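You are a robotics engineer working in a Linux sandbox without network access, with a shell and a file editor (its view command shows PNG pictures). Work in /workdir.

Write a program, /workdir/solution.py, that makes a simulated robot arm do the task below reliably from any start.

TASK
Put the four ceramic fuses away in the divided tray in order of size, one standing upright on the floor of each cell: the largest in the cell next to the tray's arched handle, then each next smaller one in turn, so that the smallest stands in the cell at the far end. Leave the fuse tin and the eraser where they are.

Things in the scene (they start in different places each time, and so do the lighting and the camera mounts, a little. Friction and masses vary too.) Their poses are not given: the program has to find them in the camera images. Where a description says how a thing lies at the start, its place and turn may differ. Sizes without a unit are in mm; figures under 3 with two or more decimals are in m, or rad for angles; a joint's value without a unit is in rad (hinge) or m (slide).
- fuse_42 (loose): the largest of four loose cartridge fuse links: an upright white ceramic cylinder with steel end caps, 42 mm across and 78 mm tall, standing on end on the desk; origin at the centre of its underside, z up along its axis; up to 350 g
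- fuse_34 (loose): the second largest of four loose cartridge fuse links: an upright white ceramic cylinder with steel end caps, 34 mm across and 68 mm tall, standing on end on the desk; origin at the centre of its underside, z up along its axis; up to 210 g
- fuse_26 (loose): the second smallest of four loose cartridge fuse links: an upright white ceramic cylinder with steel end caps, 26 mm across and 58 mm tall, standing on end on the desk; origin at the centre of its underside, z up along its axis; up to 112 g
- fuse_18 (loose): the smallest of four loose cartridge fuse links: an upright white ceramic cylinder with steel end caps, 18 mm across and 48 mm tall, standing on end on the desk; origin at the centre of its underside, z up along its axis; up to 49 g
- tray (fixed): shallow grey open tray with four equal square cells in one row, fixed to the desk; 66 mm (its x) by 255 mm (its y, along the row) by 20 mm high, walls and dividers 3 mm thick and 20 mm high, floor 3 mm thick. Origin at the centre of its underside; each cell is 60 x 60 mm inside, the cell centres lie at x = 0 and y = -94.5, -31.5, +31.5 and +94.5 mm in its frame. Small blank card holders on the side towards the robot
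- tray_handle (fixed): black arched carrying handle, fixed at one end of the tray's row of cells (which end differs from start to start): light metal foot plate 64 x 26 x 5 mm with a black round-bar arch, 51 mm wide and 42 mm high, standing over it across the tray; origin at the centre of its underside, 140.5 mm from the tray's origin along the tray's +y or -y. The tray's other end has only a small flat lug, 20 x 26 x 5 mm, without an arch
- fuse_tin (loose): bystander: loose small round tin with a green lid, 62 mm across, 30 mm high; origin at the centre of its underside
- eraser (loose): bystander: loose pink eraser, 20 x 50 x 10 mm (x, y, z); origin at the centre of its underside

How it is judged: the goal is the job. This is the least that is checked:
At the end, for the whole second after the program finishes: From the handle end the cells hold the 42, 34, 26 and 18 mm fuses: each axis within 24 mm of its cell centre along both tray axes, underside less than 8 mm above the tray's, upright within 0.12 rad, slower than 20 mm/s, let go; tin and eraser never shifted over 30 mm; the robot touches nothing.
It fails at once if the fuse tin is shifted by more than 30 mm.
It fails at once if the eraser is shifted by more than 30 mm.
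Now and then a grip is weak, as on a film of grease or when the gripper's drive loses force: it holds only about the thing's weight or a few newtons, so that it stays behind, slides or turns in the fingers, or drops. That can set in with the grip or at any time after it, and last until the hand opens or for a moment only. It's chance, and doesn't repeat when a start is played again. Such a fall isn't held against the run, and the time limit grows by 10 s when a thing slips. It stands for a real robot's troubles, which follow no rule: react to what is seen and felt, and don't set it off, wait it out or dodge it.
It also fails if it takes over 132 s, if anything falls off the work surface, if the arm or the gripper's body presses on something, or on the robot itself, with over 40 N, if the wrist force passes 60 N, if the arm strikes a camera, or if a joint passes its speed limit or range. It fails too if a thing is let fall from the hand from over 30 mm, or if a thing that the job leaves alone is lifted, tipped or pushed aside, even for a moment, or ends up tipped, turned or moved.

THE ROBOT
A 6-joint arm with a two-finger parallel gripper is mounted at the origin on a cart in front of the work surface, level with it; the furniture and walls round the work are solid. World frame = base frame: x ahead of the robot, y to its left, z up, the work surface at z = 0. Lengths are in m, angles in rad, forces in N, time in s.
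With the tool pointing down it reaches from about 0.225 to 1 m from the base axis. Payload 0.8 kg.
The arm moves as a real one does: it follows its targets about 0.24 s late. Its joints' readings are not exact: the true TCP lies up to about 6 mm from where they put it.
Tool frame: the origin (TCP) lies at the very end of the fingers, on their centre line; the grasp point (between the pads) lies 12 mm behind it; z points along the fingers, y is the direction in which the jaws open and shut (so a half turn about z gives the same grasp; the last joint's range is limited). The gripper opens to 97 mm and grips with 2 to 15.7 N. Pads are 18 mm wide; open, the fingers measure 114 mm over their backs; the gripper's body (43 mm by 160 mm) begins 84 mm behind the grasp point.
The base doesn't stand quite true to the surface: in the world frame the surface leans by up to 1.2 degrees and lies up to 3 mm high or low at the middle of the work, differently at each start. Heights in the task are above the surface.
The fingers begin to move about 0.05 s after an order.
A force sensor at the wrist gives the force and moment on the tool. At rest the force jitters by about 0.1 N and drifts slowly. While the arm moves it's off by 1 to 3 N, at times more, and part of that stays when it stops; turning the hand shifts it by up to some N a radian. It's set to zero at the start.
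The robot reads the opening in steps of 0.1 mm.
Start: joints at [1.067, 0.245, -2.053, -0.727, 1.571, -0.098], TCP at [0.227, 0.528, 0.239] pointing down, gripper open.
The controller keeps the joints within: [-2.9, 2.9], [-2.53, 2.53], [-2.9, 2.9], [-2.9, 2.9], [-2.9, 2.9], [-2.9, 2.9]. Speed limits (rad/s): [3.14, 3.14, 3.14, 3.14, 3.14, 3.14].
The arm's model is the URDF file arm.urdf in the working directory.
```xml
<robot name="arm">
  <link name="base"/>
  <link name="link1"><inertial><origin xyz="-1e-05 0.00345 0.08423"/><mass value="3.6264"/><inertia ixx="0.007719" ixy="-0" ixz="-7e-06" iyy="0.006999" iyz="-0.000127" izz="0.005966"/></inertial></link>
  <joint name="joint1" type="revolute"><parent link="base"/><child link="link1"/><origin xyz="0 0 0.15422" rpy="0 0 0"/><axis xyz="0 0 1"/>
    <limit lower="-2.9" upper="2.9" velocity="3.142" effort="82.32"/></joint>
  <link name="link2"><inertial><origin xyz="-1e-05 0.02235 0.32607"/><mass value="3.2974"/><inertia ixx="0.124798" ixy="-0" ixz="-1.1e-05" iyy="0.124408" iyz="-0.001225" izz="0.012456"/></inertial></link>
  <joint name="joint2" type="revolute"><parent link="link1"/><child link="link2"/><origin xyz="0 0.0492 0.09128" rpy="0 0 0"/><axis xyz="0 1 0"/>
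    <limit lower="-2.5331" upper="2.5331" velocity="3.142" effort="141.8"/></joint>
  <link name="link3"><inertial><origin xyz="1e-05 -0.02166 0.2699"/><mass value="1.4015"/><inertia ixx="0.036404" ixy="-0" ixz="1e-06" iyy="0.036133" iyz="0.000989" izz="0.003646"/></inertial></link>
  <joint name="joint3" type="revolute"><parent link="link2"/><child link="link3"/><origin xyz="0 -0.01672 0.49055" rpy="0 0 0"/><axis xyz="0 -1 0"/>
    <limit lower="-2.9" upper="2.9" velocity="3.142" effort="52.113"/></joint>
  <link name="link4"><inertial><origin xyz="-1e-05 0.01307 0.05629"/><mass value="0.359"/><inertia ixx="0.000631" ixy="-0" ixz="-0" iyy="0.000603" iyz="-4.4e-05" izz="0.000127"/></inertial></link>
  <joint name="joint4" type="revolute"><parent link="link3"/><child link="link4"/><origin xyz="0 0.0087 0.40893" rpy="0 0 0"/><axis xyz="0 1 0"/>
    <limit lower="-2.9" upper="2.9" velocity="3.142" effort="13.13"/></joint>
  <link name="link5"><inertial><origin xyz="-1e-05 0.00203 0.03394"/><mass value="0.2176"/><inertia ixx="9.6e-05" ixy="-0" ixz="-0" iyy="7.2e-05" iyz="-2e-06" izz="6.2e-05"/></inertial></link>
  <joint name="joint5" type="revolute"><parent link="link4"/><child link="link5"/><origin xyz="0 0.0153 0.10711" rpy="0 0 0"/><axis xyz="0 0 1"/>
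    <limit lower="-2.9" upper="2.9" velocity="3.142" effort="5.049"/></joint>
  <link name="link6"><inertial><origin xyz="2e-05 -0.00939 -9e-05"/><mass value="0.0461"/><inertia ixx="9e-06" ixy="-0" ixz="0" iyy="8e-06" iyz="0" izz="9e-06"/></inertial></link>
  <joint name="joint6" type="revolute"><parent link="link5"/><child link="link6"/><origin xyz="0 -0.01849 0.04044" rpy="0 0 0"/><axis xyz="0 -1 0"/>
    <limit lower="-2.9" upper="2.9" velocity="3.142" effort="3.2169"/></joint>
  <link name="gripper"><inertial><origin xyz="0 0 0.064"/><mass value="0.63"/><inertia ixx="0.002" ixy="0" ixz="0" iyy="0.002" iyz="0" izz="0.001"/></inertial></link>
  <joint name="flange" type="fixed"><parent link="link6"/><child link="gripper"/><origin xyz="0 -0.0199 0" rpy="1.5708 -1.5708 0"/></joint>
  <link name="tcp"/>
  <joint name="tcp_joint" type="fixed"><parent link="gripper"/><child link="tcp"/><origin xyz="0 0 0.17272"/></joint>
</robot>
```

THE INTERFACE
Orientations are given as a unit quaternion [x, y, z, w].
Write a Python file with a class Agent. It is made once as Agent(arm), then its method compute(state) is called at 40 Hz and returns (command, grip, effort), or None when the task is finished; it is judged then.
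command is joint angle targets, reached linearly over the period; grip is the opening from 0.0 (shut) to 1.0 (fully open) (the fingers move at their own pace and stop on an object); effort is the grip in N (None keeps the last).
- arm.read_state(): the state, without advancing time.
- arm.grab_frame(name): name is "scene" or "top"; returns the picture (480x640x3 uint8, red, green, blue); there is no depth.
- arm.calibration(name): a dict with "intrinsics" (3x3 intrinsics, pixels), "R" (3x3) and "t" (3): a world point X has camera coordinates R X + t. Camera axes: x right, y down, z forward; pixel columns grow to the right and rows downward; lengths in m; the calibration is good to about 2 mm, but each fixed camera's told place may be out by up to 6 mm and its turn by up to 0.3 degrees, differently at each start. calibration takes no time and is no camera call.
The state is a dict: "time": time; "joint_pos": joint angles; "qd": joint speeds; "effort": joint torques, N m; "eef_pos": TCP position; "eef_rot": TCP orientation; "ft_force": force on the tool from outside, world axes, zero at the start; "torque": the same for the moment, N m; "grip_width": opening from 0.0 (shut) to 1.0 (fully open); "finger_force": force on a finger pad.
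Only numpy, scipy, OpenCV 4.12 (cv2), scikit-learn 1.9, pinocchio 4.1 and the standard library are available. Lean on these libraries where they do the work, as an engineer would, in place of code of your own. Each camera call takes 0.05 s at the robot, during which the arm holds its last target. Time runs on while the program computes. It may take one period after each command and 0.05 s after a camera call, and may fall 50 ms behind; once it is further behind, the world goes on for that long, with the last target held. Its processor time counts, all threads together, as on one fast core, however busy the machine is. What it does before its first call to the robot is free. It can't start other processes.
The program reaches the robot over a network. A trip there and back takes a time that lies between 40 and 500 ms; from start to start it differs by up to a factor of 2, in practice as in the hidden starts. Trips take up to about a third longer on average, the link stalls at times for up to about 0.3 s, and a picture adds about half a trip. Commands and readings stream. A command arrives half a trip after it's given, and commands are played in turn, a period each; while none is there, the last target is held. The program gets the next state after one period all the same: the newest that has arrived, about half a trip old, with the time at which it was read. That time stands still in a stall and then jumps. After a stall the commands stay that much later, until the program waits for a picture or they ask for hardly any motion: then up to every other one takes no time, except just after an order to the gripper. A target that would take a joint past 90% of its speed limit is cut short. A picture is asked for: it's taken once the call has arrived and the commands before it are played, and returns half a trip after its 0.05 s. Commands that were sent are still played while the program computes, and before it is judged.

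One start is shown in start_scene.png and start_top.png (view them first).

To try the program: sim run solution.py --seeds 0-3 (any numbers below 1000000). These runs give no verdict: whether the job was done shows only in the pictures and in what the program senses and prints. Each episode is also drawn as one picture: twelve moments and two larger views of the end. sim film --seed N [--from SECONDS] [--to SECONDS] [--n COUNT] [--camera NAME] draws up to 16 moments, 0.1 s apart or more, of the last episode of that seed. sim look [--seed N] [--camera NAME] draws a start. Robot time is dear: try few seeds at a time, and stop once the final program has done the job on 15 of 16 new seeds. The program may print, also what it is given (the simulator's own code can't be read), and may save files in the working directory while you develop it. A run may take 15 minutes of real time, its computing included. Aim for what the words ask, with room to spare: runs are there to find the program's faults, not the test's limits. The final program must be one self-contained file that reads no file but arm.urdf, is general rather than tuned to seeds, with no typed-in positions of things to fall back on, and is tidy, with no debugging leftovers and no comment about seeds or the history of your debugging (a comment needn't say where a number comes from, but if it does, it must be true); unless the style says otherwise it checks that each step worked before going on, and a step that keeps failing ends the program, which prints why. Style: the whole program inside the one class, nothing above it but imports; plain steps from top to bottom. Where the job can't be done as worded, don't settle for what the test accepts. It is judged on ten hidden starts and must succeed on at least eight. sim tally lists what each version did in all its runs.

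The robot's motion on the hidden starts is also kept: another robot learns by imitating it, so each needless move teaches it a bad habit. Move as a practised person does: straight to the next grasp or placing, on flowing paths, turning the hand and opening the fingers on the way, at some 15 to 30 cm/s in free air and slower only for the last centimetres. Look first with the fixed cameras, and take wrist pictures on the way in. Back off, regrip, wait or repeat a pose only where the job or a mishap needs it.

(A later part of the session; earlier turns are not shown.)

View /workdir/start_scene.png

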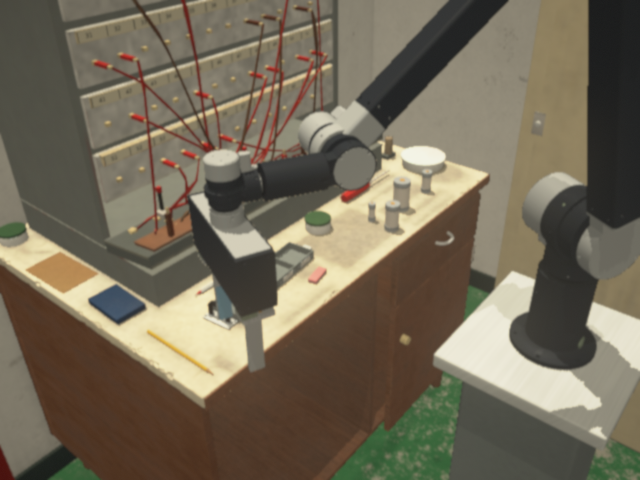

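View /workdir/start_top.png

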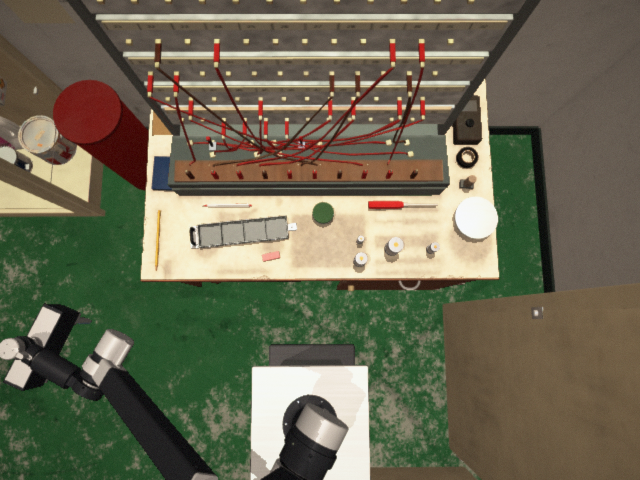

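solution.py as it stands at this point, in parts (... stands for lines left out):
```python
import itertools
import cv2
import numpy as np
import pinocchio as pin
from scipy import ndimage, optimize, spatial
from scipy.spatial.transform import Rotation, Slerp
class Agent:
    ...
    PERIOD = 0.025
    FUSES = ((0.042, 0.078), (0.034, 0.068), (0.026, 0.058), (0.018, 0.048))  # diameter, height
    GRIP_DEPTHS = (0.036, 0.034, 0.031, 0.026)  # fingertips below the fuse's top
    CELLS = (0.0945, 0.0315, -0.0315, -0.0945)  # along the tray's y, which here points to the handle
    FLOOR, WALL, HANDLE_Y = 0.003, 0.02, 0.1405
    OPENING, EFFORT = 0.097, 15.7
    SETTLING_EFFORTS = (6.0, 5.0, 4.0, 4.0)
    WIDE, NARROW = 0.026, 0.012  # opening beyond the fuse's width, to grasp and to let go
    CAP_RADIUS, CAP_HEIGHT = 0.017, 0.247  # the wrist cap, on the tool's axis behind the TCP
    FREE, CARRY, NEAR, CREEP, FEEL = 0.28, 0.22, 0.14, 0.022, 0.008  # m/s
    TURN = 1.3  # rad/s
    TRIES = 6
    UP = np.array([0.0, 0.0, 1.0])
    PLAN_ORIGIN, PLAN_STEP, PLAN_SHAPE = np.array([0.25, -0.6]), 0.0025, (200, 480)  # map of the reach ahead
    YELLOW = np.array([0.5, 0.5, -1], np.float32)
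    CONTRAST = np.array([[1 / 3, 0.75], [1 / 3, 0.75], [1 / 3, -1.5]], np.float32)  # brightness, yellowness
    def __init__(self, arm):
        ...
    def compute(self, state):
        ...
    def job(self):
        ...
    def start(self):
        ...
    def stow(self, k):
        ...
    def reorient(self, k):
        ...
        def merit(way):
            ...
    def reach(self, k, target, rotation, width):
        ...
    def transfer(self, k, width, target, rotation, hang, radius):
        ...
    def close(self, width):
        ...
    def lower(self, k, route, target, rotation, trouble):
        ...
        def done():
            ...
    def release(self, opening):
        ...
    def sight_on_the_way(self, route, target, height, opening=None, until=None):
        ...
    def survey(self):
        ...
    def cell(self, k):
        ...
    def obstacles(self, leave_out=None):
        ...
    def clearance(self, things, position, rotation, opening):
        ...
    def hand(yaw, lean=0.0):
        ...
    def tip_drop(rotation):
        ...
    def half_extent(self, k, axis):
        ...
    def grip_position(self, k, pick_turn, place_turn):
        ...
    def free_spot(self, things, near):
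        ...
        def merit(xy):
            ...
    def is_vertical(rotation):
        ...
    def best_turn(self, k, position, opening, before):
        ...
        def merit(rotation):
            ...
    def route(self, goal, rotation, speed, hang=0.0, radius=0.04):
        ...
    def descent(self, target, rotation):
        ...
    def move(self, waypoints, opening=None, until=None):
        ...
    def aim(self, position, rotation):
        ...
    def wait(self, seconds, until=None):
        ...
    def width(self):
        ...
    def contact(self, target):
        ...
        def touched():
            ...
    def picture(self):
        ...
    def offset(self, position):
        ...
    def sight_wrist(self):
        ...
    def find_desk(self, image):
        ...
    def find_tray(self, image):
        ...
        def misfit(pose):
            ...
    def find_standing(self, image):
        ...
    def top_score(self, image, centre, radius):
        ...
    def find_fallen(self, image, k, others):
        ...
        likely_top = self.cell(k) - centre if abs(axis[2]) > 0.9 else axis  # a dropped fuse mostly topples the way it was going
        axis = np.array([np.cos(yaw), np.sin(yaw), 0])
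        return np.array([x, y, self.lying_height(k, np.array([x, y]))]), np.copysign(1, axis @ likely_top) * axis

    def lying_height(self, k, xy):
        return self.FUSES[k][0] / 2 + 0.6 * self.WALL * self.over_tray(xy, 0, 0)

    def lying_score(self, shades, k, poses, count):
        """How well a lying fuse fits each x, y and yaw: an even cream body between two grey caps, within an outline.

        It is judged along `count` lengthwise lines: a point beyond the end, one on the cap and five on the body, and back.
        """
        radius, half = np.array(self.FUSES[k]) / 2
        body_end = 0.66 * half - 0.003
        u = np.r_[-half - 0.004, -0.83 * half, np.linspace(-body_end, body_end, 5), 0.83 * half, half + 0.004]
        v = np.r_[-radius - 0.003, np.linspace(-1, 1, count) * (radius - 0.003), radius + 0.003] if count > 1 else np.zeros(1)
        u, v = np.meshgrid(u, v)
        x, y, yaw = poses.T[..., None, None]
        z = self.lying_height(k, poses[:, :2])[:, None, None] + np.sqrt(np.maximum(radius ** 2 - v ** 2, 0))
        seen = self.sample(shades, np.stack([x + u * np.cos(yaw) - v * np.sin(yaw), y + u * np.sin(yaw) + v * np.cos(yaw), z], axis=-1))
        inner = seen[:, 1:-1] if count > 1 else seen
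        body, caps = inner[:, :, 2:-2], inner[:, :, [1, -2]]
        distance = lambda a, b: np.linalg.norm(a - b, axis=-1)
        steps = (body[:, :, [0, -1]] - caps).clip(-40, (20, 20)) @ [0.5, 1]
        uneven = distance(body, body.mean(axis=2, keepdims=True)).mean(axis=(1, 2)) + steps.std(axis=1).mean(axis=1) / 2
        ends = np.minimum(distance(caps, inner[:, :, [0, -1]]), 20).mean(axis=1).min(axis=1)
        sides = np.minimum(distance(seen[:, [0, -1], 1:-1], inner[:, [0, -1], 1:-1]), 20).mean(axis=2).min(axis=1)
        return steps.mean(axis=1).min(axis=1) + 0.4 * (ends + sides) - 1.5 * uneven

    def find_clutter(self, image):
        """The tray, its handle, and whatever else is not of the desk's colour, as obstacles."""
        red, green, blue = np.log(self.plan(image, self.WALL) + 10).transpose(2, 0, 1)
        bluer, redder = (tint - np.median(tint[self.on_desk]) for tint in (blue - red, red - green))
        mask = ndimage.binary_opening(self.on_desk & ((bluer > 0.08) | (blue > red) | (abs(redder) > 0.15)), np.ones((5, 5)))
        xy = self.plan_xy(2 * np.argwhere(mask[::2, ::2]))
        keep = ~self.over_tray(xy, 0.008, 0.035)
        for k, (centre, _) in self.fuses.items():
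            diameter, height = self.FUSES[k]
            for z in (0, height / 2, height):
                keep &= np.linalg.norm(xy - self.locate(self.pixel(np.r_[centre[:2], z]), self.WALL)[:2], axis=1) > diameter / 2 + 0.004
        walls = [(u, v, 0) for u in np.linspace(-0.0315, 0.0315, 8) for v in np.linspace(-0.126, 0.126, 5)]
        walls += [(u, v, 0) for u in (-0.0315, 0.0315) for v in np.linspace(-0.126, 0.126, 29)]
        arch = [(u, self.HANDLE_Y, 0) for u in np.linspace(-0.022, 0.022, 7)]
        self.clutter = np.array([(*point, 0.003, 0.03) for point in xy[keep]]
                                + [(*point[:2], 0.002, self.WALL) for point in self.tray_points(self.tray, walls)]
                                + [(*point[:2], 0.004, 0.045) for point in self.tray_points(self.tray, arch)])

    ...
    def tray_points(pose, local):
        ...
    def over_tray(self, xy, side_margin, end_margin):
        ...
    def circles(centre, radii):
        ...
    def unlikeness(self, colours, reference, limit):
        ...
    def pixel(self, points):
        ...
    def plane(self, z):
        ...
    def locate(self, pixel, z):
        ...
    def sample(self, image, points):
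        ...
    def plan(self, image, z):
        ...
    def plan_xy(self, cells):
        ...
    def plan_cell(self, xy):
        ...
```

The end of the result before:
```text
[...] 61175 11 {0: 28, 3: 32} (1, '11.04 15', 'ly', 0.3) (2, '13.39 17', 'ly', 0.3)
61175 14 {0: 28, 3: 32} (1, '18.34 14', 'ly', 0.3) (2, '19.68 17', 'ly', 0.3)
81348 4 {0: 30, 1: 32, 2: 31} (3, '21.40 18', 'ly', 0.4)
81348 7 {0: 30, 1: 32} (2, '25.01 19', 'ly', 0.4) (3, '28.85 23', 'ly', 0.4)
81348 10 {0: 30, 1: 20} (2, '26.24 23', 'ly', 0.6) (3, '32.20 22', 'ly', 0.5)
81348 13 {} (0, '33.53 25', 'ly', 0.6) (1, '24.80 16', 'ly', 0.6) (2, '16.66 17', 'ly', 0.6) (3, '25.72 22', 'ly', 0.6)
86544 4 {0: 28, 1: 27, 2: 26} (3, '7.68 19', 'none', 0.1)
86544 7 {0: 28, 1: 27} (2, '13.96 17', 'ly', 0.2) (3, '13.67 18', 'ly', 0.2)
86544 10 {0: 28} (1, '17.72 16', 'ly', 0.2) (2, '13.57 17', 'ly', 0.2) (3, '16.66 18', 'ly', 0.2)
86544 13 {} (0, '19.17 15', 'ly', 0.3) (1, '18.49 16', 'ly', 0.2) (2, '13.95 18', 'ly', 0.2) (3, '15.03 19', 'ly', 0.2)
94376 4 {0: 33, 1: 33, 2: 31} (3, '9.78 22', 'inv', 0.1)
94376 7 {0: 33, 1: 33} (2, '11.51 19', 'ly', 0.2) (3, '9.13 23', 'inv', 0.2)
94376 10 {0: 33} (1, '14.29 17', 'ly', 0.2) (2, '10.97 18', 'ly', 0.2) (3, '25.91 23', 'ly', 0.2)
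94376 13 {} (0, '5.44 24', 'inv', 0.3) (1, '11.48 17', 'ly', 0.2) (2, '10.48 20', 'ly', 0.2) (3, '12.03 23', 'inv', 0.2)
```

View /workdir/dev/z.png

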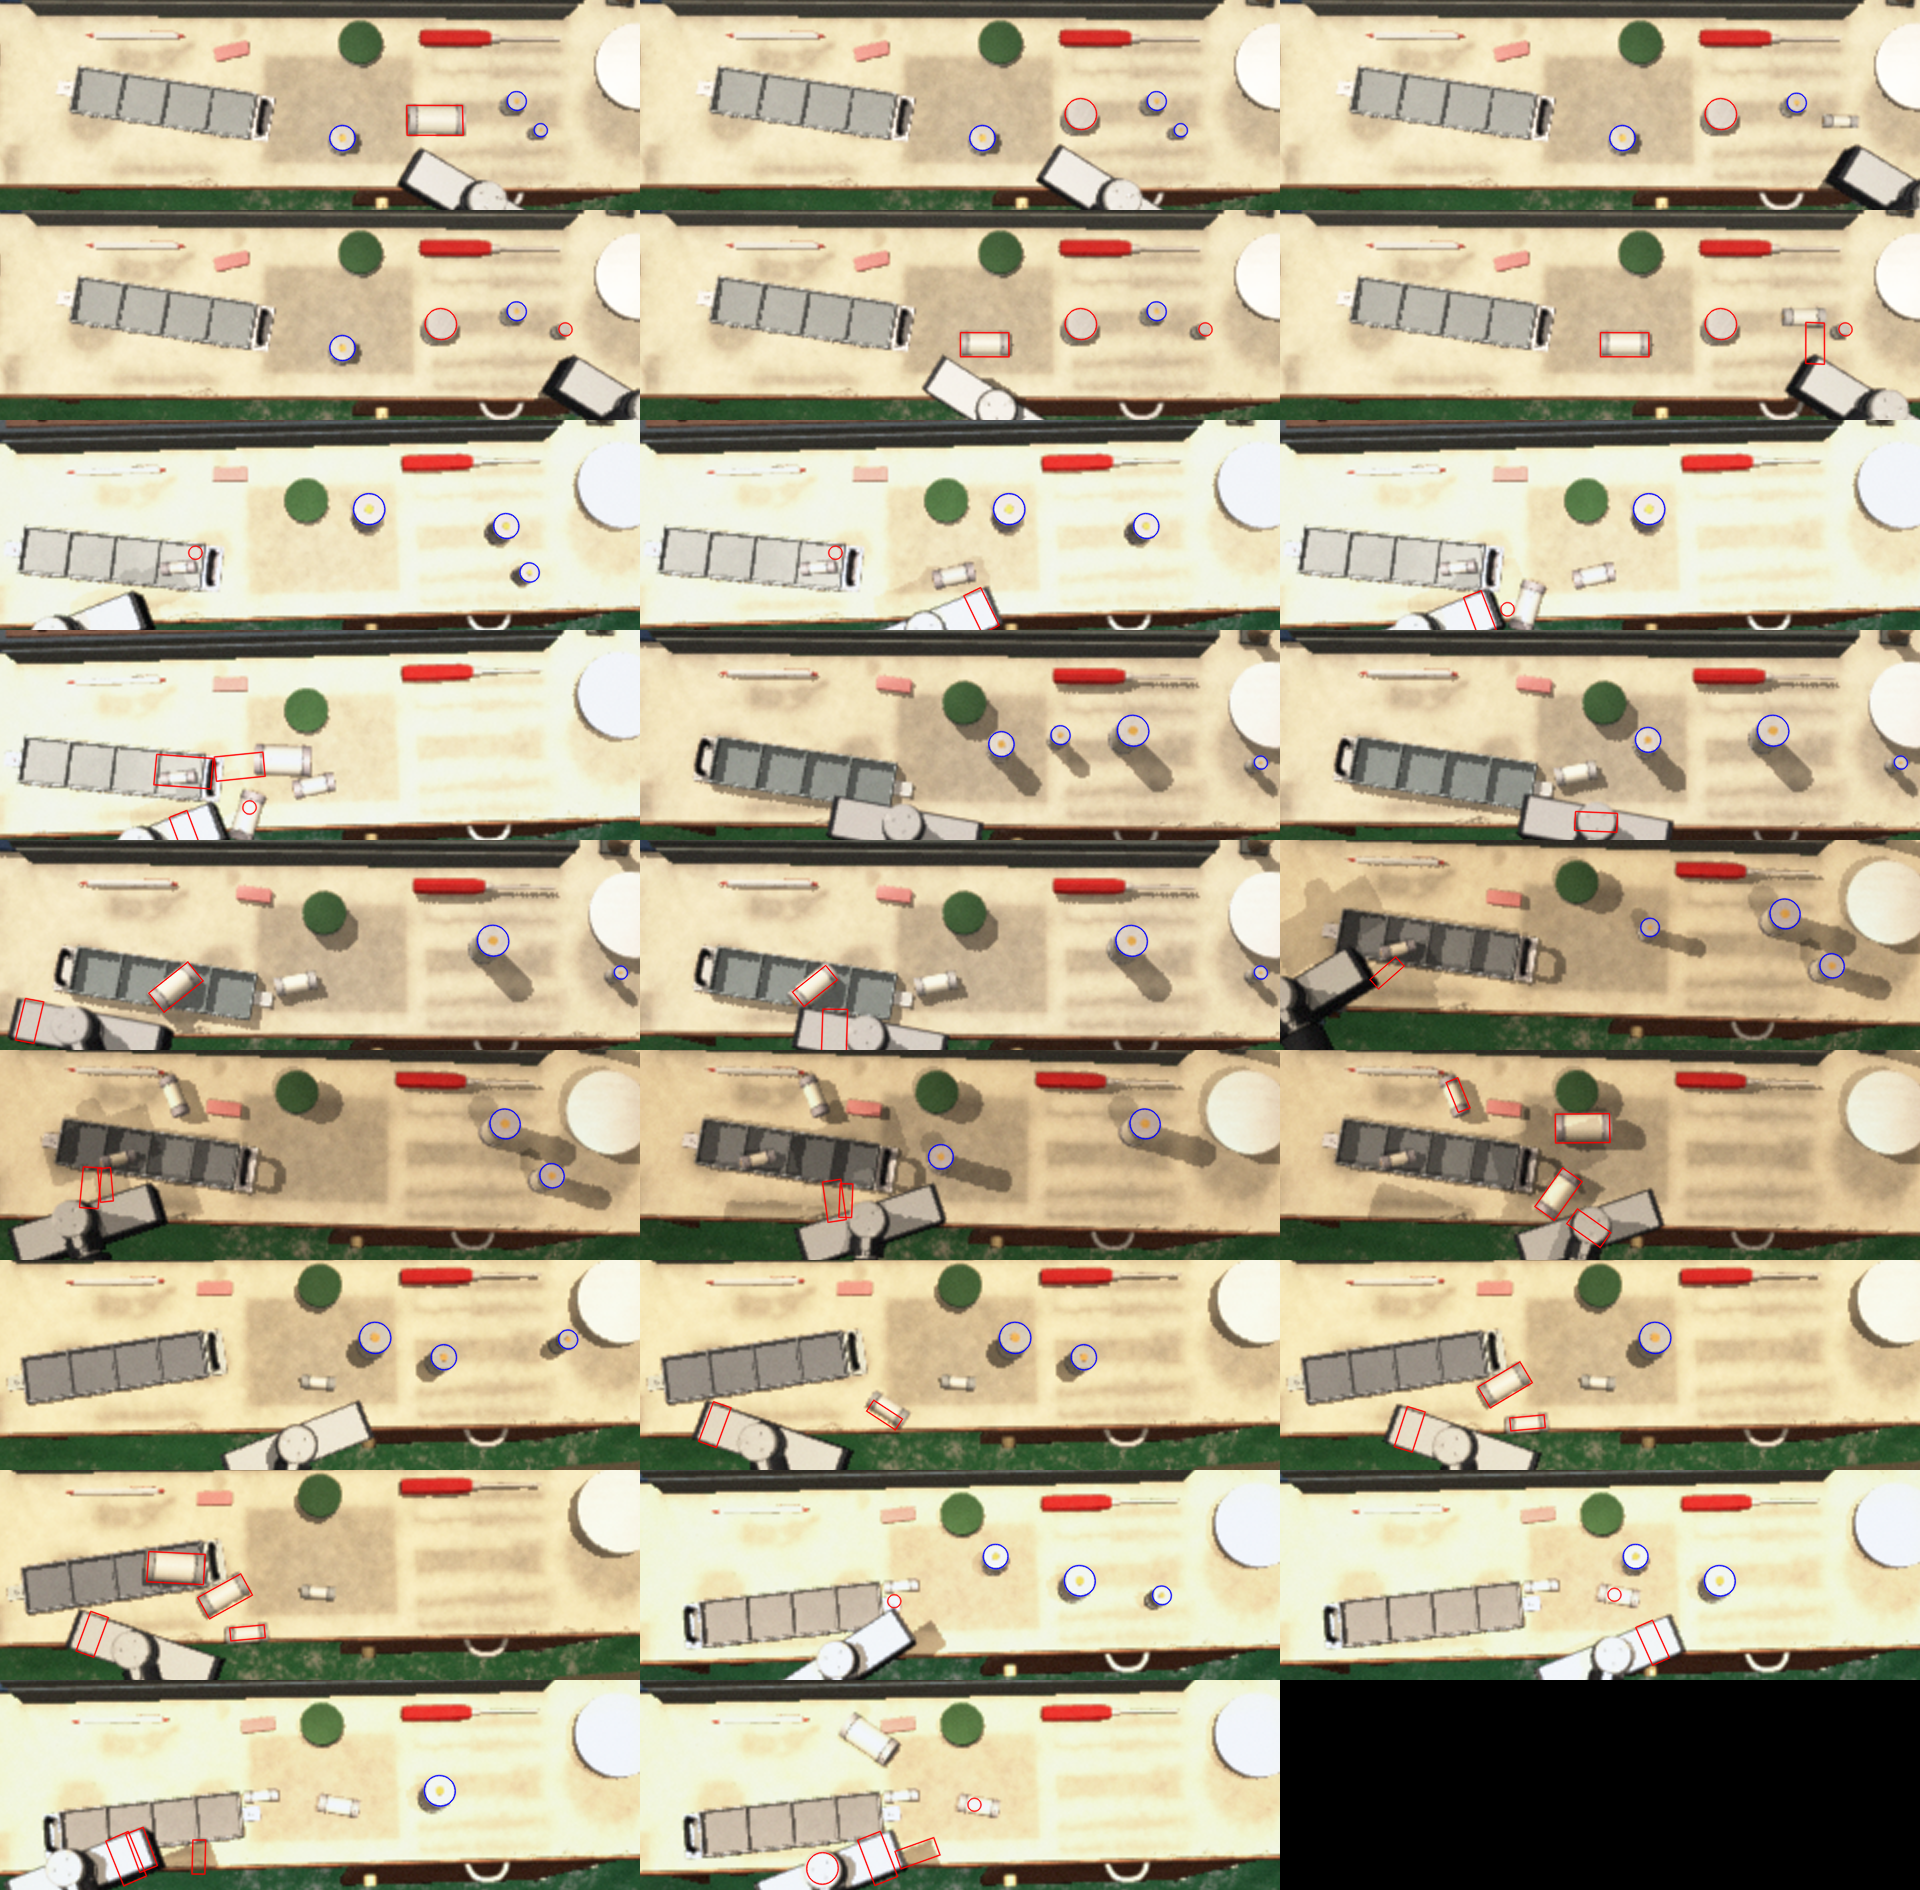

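```bash
cd /workdir; cat > dev/gt.py <<'E'
import sys,pickle,glob,time; sys.path.insert(0,'.')
from solution import *
# (file, pic index, k, montage x, y, image angle deg)
GT=[('21596',2,0,436,120,0),('21596',6,3,1840,121,0),('21596',12,1,1626,344,0),('21596',12,2,1803,316,0),
('58230',4,3,179,568,3),('58230',7,2,954,575,15),('58230',10,2,1594,575,15),('58230',10,1,1529,603,70),('58230',13,0,283,760,0),
('61175',8,2,1577,774,12),('61175',11,1,176,987,38),('81348',4,3,1399,948,17),('81348',7,2,175,1095,112),('81348',13,0,1583,1127,0),('81348',13,1,1558,1194,52),
('86544',4,3,317,1382,-3),('86544',7,2,888,1410,-33),('86544',10,1,1504,1385,28),('86544',13,0,176,1568,-3),('86544',13,2,247,1633,2),
('94376',4,3,901,1586,0),('94376',7,2,1618,1596,-10),('94376',13,0,869,1739,-40)]
def load(f,i):
    d=pickle.load(open(f'dev/drops/log_{f}.pkl','rb')); P=d['pics']; a=Agent(None); cal=d['cal']['top']; a.camera=cal["intrinsics"] @ np.c_[cal["R"], cal["t"]]
    im=a.first_image=P[0][1].astype(np.float32); a.find_desk(im); a.find_tray(im); a.fuses=a.find_standing(im); a.find_clutter(im)
    return a,P[i-1][1].astype(np.float32),P[i-1][0]
def pose(a,k,x,y,ang):
    c=a.locate(((x%640+330)/2-.25,(y%210+380)/2-.25),a.FUSES[k][0]/2); return c,np.radians(ang-90)
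if __name__=='__main__':
  o=[]
  for f,i,k,x,y,ang in sorted(GT,key=lambda g:g[2]):
    a,im,_=load(f,i); c,yaw=pose(a,k,x,y,ang); d,h=a.FUSES[k]
    v,u=np.mgrid[-35:35:140j,-55:55:220j]/1000
    p=c+np.stack([u*np.cos(yaw)-v*np.sin(yaw),u*np.sin(yaw)+v*np.cos(yaw),0*u],-1); s=a.sample(im,p)
    ye=np.clip(np.log((s[...,0]+s[...,1])/2/s[...,2])*500+60,0,255)
    t=np.hstack([s[...,::-1],np.dstack([ye]*3)]).astype(np.uint8).copy()
    for dx in (0,220): cv2.rectangle(t,(dx+110-int(h*1e3),70-int(d*1e3)),(dx+110+int(h*1e3),70+int(d*1e3)),(0,0,255))
    o.append(t)
  o+=[o[0]*0]*(-len(o)%4)
  cv2.imwrite('dev/z.png',np.vstack([np.hstack(o[i:i+4]) for i in range(0,len(o),4)]))
E
python dev/gt.py
```

View /workdir/dev/z.png

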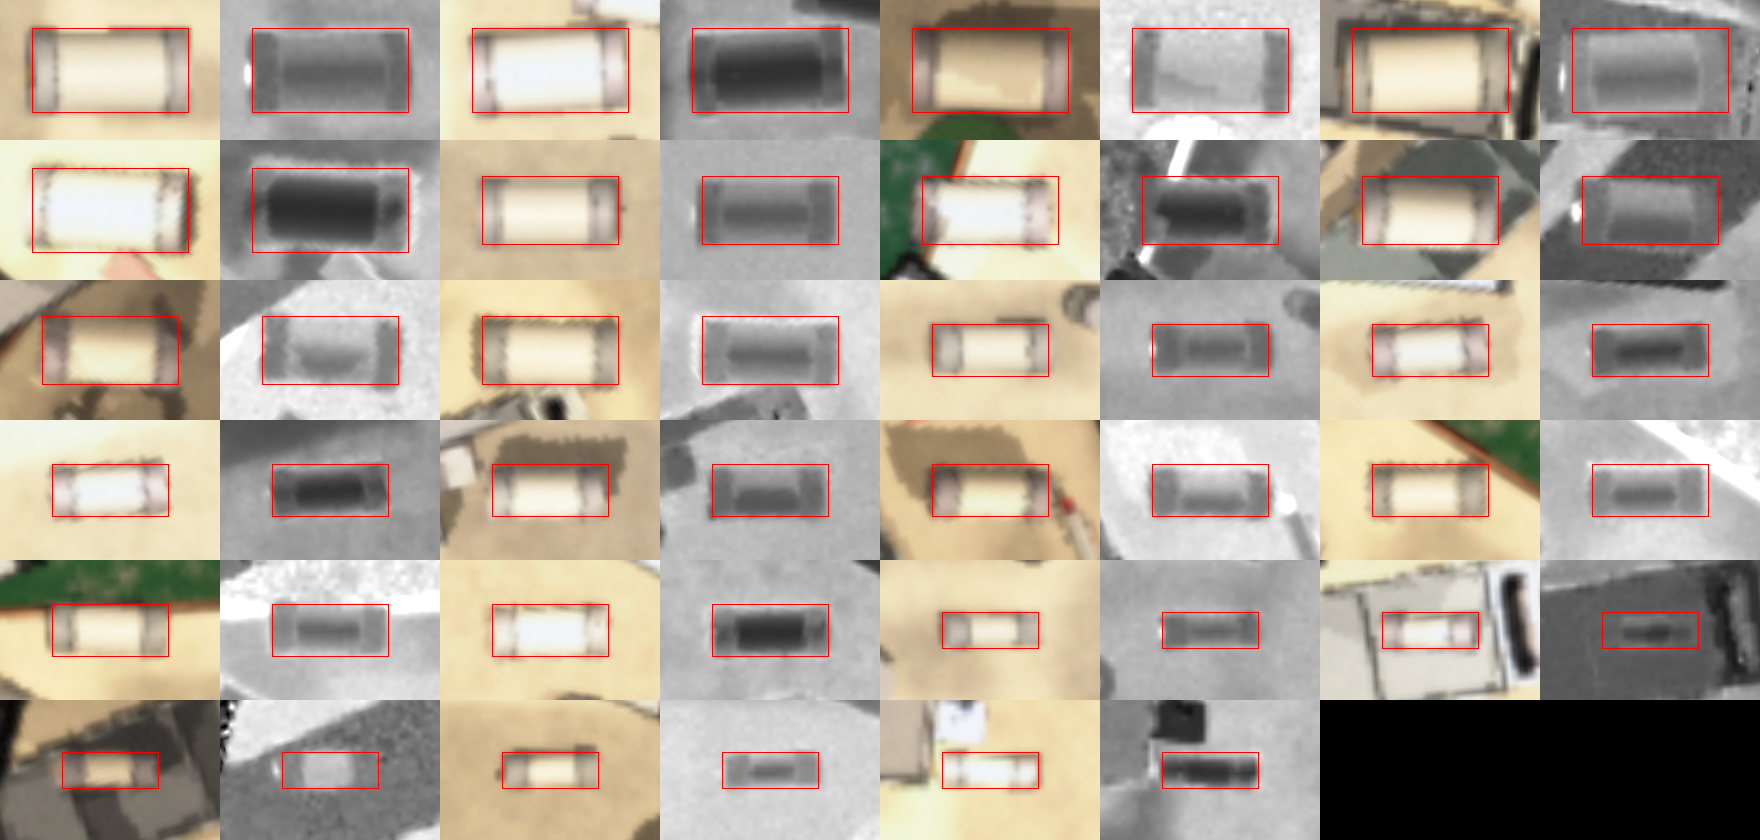

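```bash
cd /workdir; python - <<'E'
s=open('solution.py').read()
i=s.index('    def lying_score'); j=s.index('    def find_clutter')
s=s[:i]+'''    def lying_cues(self, layers, k, poses, count):
        radius, half = np.array(self.FUSES[k]) / 2
        u = np.r_[-half - 0.004, -half + 0.004, -half + 0.009, np.linspace(-1, 1, 5) * (half - 0.015), half - 0.009, half - 0.004, half + 0.004]
        v = np.r_[-radius - 0.003, np.linspace(-1, 1, count) * (radius - 0.003), radius + 0.003]
        u, v = np.meshgrid(u, v)
        x, y, yaw = poses.T[..., None, None]
        z = self.lying_height(k, poses[:, :2])[:, None, None] + np.sqrt(np.maximum(radius ** 2 - v ** 2, 0))
        seen = self.sample(layers, np.stack([x + u * np.cos(yaw) - v * np.sin(yaw), y + u * np.sin(yaw) + v * np.cos(yaw), z], axis=-1))
        green, yellow, change = np.moveaxis(seen, -1, 0)
        body, caps = green[:, 1:-1, 3:-3], green[:, 1:-1, [[1, 2], [-2, -3]]].mean(axis=3)
        steps = body[:, :, [0, -1]] - caps
        edge = lambda a, b: np.minimum(np.linalg.norm(a[..., :2] - b[..., :2], axis=-1), 15)
        return np.c_[steps.clip(-15, 15).mean(axis=1).min(axis=1),
                     np.minimum(body.std(axis=2), 15).mean(axis=1),
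                     np.maximum(steps - 35, 0).mean(axis=(1, 2)),
                     np.minimum(abs(caps[..., 0] - caps[..., 1]), 25).mean(axis=1),
                     edge(seen[:, 1:-1, [0, -1]], seen[:, 1:-1, [1, -2]]).mean(axis=1).min(axis=1),
                     edge(seen[:, [0, -1], 1:-1], seen[:, [1, -2], 1:-1]).mean(axis=2).min(axis=1),
                     np.minimum(change[:, 1:-1, 1:-1], 12).mean(axis=1).min(axis=1),
                     np.minimum(change[:, 1:-1, 1:-1], 12).mean(axis=(1,2)),
                     np.minimum(change[:, [0,-1]], 12).mean(axis=(1,2)),
                     np.maximum(yellow[:, 1:-1, [1,2,-2,-3]].mean(axis=1).max(axis=1),-10),
                     np.minimum(body[:, count//2] - body[:, [0, -1]].mean(axis=1), 10).mean(axis=1)]

'''+s[j:]
open('solution.py','w').write(s)
E
cat > dev/t6.py <<'E'
import sys; sys.path.insert(0,'dev')
from gt import *
import itertools,os
def nogrip(a,im,st):
    R=Rotation.from_quat(st['eef_rot']); m=np.zeros(im.shape[:2],np.uint8)
    for box in (itertools.product((-.028,.028),(-.088,.088),(-.09,-.175)),itertools.product((-.03,.03),(-.03,.03),(-.17,-.25))):
        cv2.fillConvexPoly(m,cv2.convexHull(np.int32(a.pixel(st['eef_pos']+R.apply(list(box))))),1)
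    m=cv2.dilate(m,np.ones((5,5)))>0
    im=im.copy(); im[m]=a.first_image[m]; return im
def layers(a,im):
    M=np.array([[0,.5],[1,.5],[0,-1]],np.float32)
    n,f=(100*np.log(x+20)@M for x in (im,a.first_image))
    desk=np.median(a.plan(f,0)[a.on_desk][:,1])
    return np.dstack([n[...,0],2*(n[...,1]-desk),np.linalg.norm((n-f)*(.5,2),axis=2)]).astype(np.float32)
def cands(a,L,k):
    (fr,r),(b,l)=a.desk; g=np.mgrid[fr-.005:b:.003,r:l:.003].reshape(2,-1).T
    g=g[a.sample(cv2.dilate(L[...,2],np.ones((5,5))),np.c_[g,np.full(len(g),a.FUSES[k][0])])>10]
    return np.c_[np.repeat(g,18,0),np.tile(np.radians(np.arange(0,180,10)),len(g))]
if __name__=='__main__':
  D=[]
  for f,i,k,x,y,ang in GT:
    a,im,st=load(f,i); im=nogrip(a,im,st); c,yaw=pose(a,k,x,y,ang); L=layers(a,im); P=cands(a,L,k)
    t=time.time(); C=np.vstack([a.lying_cues(L,k,p,5) for p in np.array_split(P,20)])
    dd=np.linalg.norm(P[:,:2]-c[:2],axis=1); da=abs((P[:,2]-yaw+np.pi/2)%np.pi-np.pi/2)
    D.append((C.astype(np.float32),(dd<.004)&(da<.12),(dd>.007)|(da>.25),P)); print(f,i,k,len(P),round(time.time()-t,1))
  pickle.dump(D,open('dev/cues.pkl','wb'))
E
OMP_NUM_THREADS=1 python dev/t6.py
cat > dev/t7.py <<'E'
import pickle,numpy as np
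from scipy.optimize import minimize
from scipy.special import logsumexp,softmax
D=pickle.load(open('dev/cues.pkl','rb'))
def fit(D,idx):
  def f(w):
    l=.3*w@w; g=.6*w
    for C,p,n,_ in D:
        A,B=C[p][:,idx],C[p|n][:,idx]; a,b=A@w,B@w; l+=logsumexp(b)-logsumexp(a); g=g+softmax(b)@B-softmax(a)@A
    return l,g
  return minimize(f,np.array([1,-1,-.5,-.3,.4,.4,.4,.3,-.2,-.3,.2])[idx]*.5,jac=True,method='L-BFGS-B',options=dict(maxiter=40)).x
for idx in (list(range(11)),[0,1,2,3,4,5,7,8,9,10],[0,1,3,4,5,7,9,10],[0,1,4,5,7,9,10]):
  w=fit(D,idx); print(idx,w.round(2))
  print(' '.join('%.0f/%.0f'%((C[p][:,idx]@w).max(),(C[n][:,idx]@w).max()) for C,p,n,_ in D))
E
python dev/t7.py
```

```text
21596 2 0 47430 0.4
21596 6 3 47178 0.4
21596 12 1 62838 0.7
21596 12 2 60138 0.7
58230 4 3 34794 0.3
58230 7 2 48510 0.4
58230 10 2 60930 0.5
58230 10 1 63684 0.7
58230 13 0 82764 0.9
61175 8 2 67248 0.8
61175 11 1 81558 0.9
81348 4 3 103824 1.3
81348 7 2 130752 1.4
81348 13 0 199566 2.0
81348 13 1 195876 2.1
86544 4 3 39492 0.4
86544 7 2 53928 0.5
86544 10 1 73404 0.7
86544 13 0 97380 1.0
86544 13 2 89730 0.9
94376 4 3 37116 0.3
94376 7 2 47448 0.4
94376 13 0 86310 0.8
[0, 1, 2, 3, 4, 5, 6, 7, 8, 9, 10] [ 0.41 -0.45  0.09 -0.09  0.67  0.14 -0.36  1.39 -1.32 -0.1   0.95]
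32/22 34/24 32/23 31/23 25/22 32/26 30/29 25/22 25/19 32/25 26/22 25/23 30/24 23/20 19/23 33/29 32/25 36/24 26/23 31/28 29/24 31/24 25/22
[0, 1, 2, 3, 4, 5, 7, 8, 9, 10] [ 0.38 -0.41  0.1  -0.08  0.6   0.12  1.06 -1.25 -0.1   0.87]
30/20 32/22 30/21 28/21 22/18 30/22 28/27 22/19 23/18 29/23 24/20 22/21 28/22 22/19 16/21 31/27 30/23 33/22 24/22 29/26 27/22 29/20 23/20
[0, 1, 3, 4, 5, 7, 9, 10] [ 0.34 -0.23 -0.1   0.97  0.26  0.4  -0.04  1.02]
37/28 36/33 37/29 34/31 30/28 36/30 35/34 29/26 33/28 34/28 34/29 33/31 36/31 35/30 26/34 37/33 36/30 37/32 33/32 35/35 32/28 34/27 29/28
[0, 1, 4, 5, 7, 9, 10] [ 0.42 -0.35  1.04  0.26  0.4  -0.07  1.  ]
40/30 39/35 40/31 36/34 32/29 38/33 37/37 31/28 34/31 37/30 37/32 36/34 39/34 38/33 29/37 40/36 39/32 40/35 37/35 38/38 35/31 37/29 32/31
```

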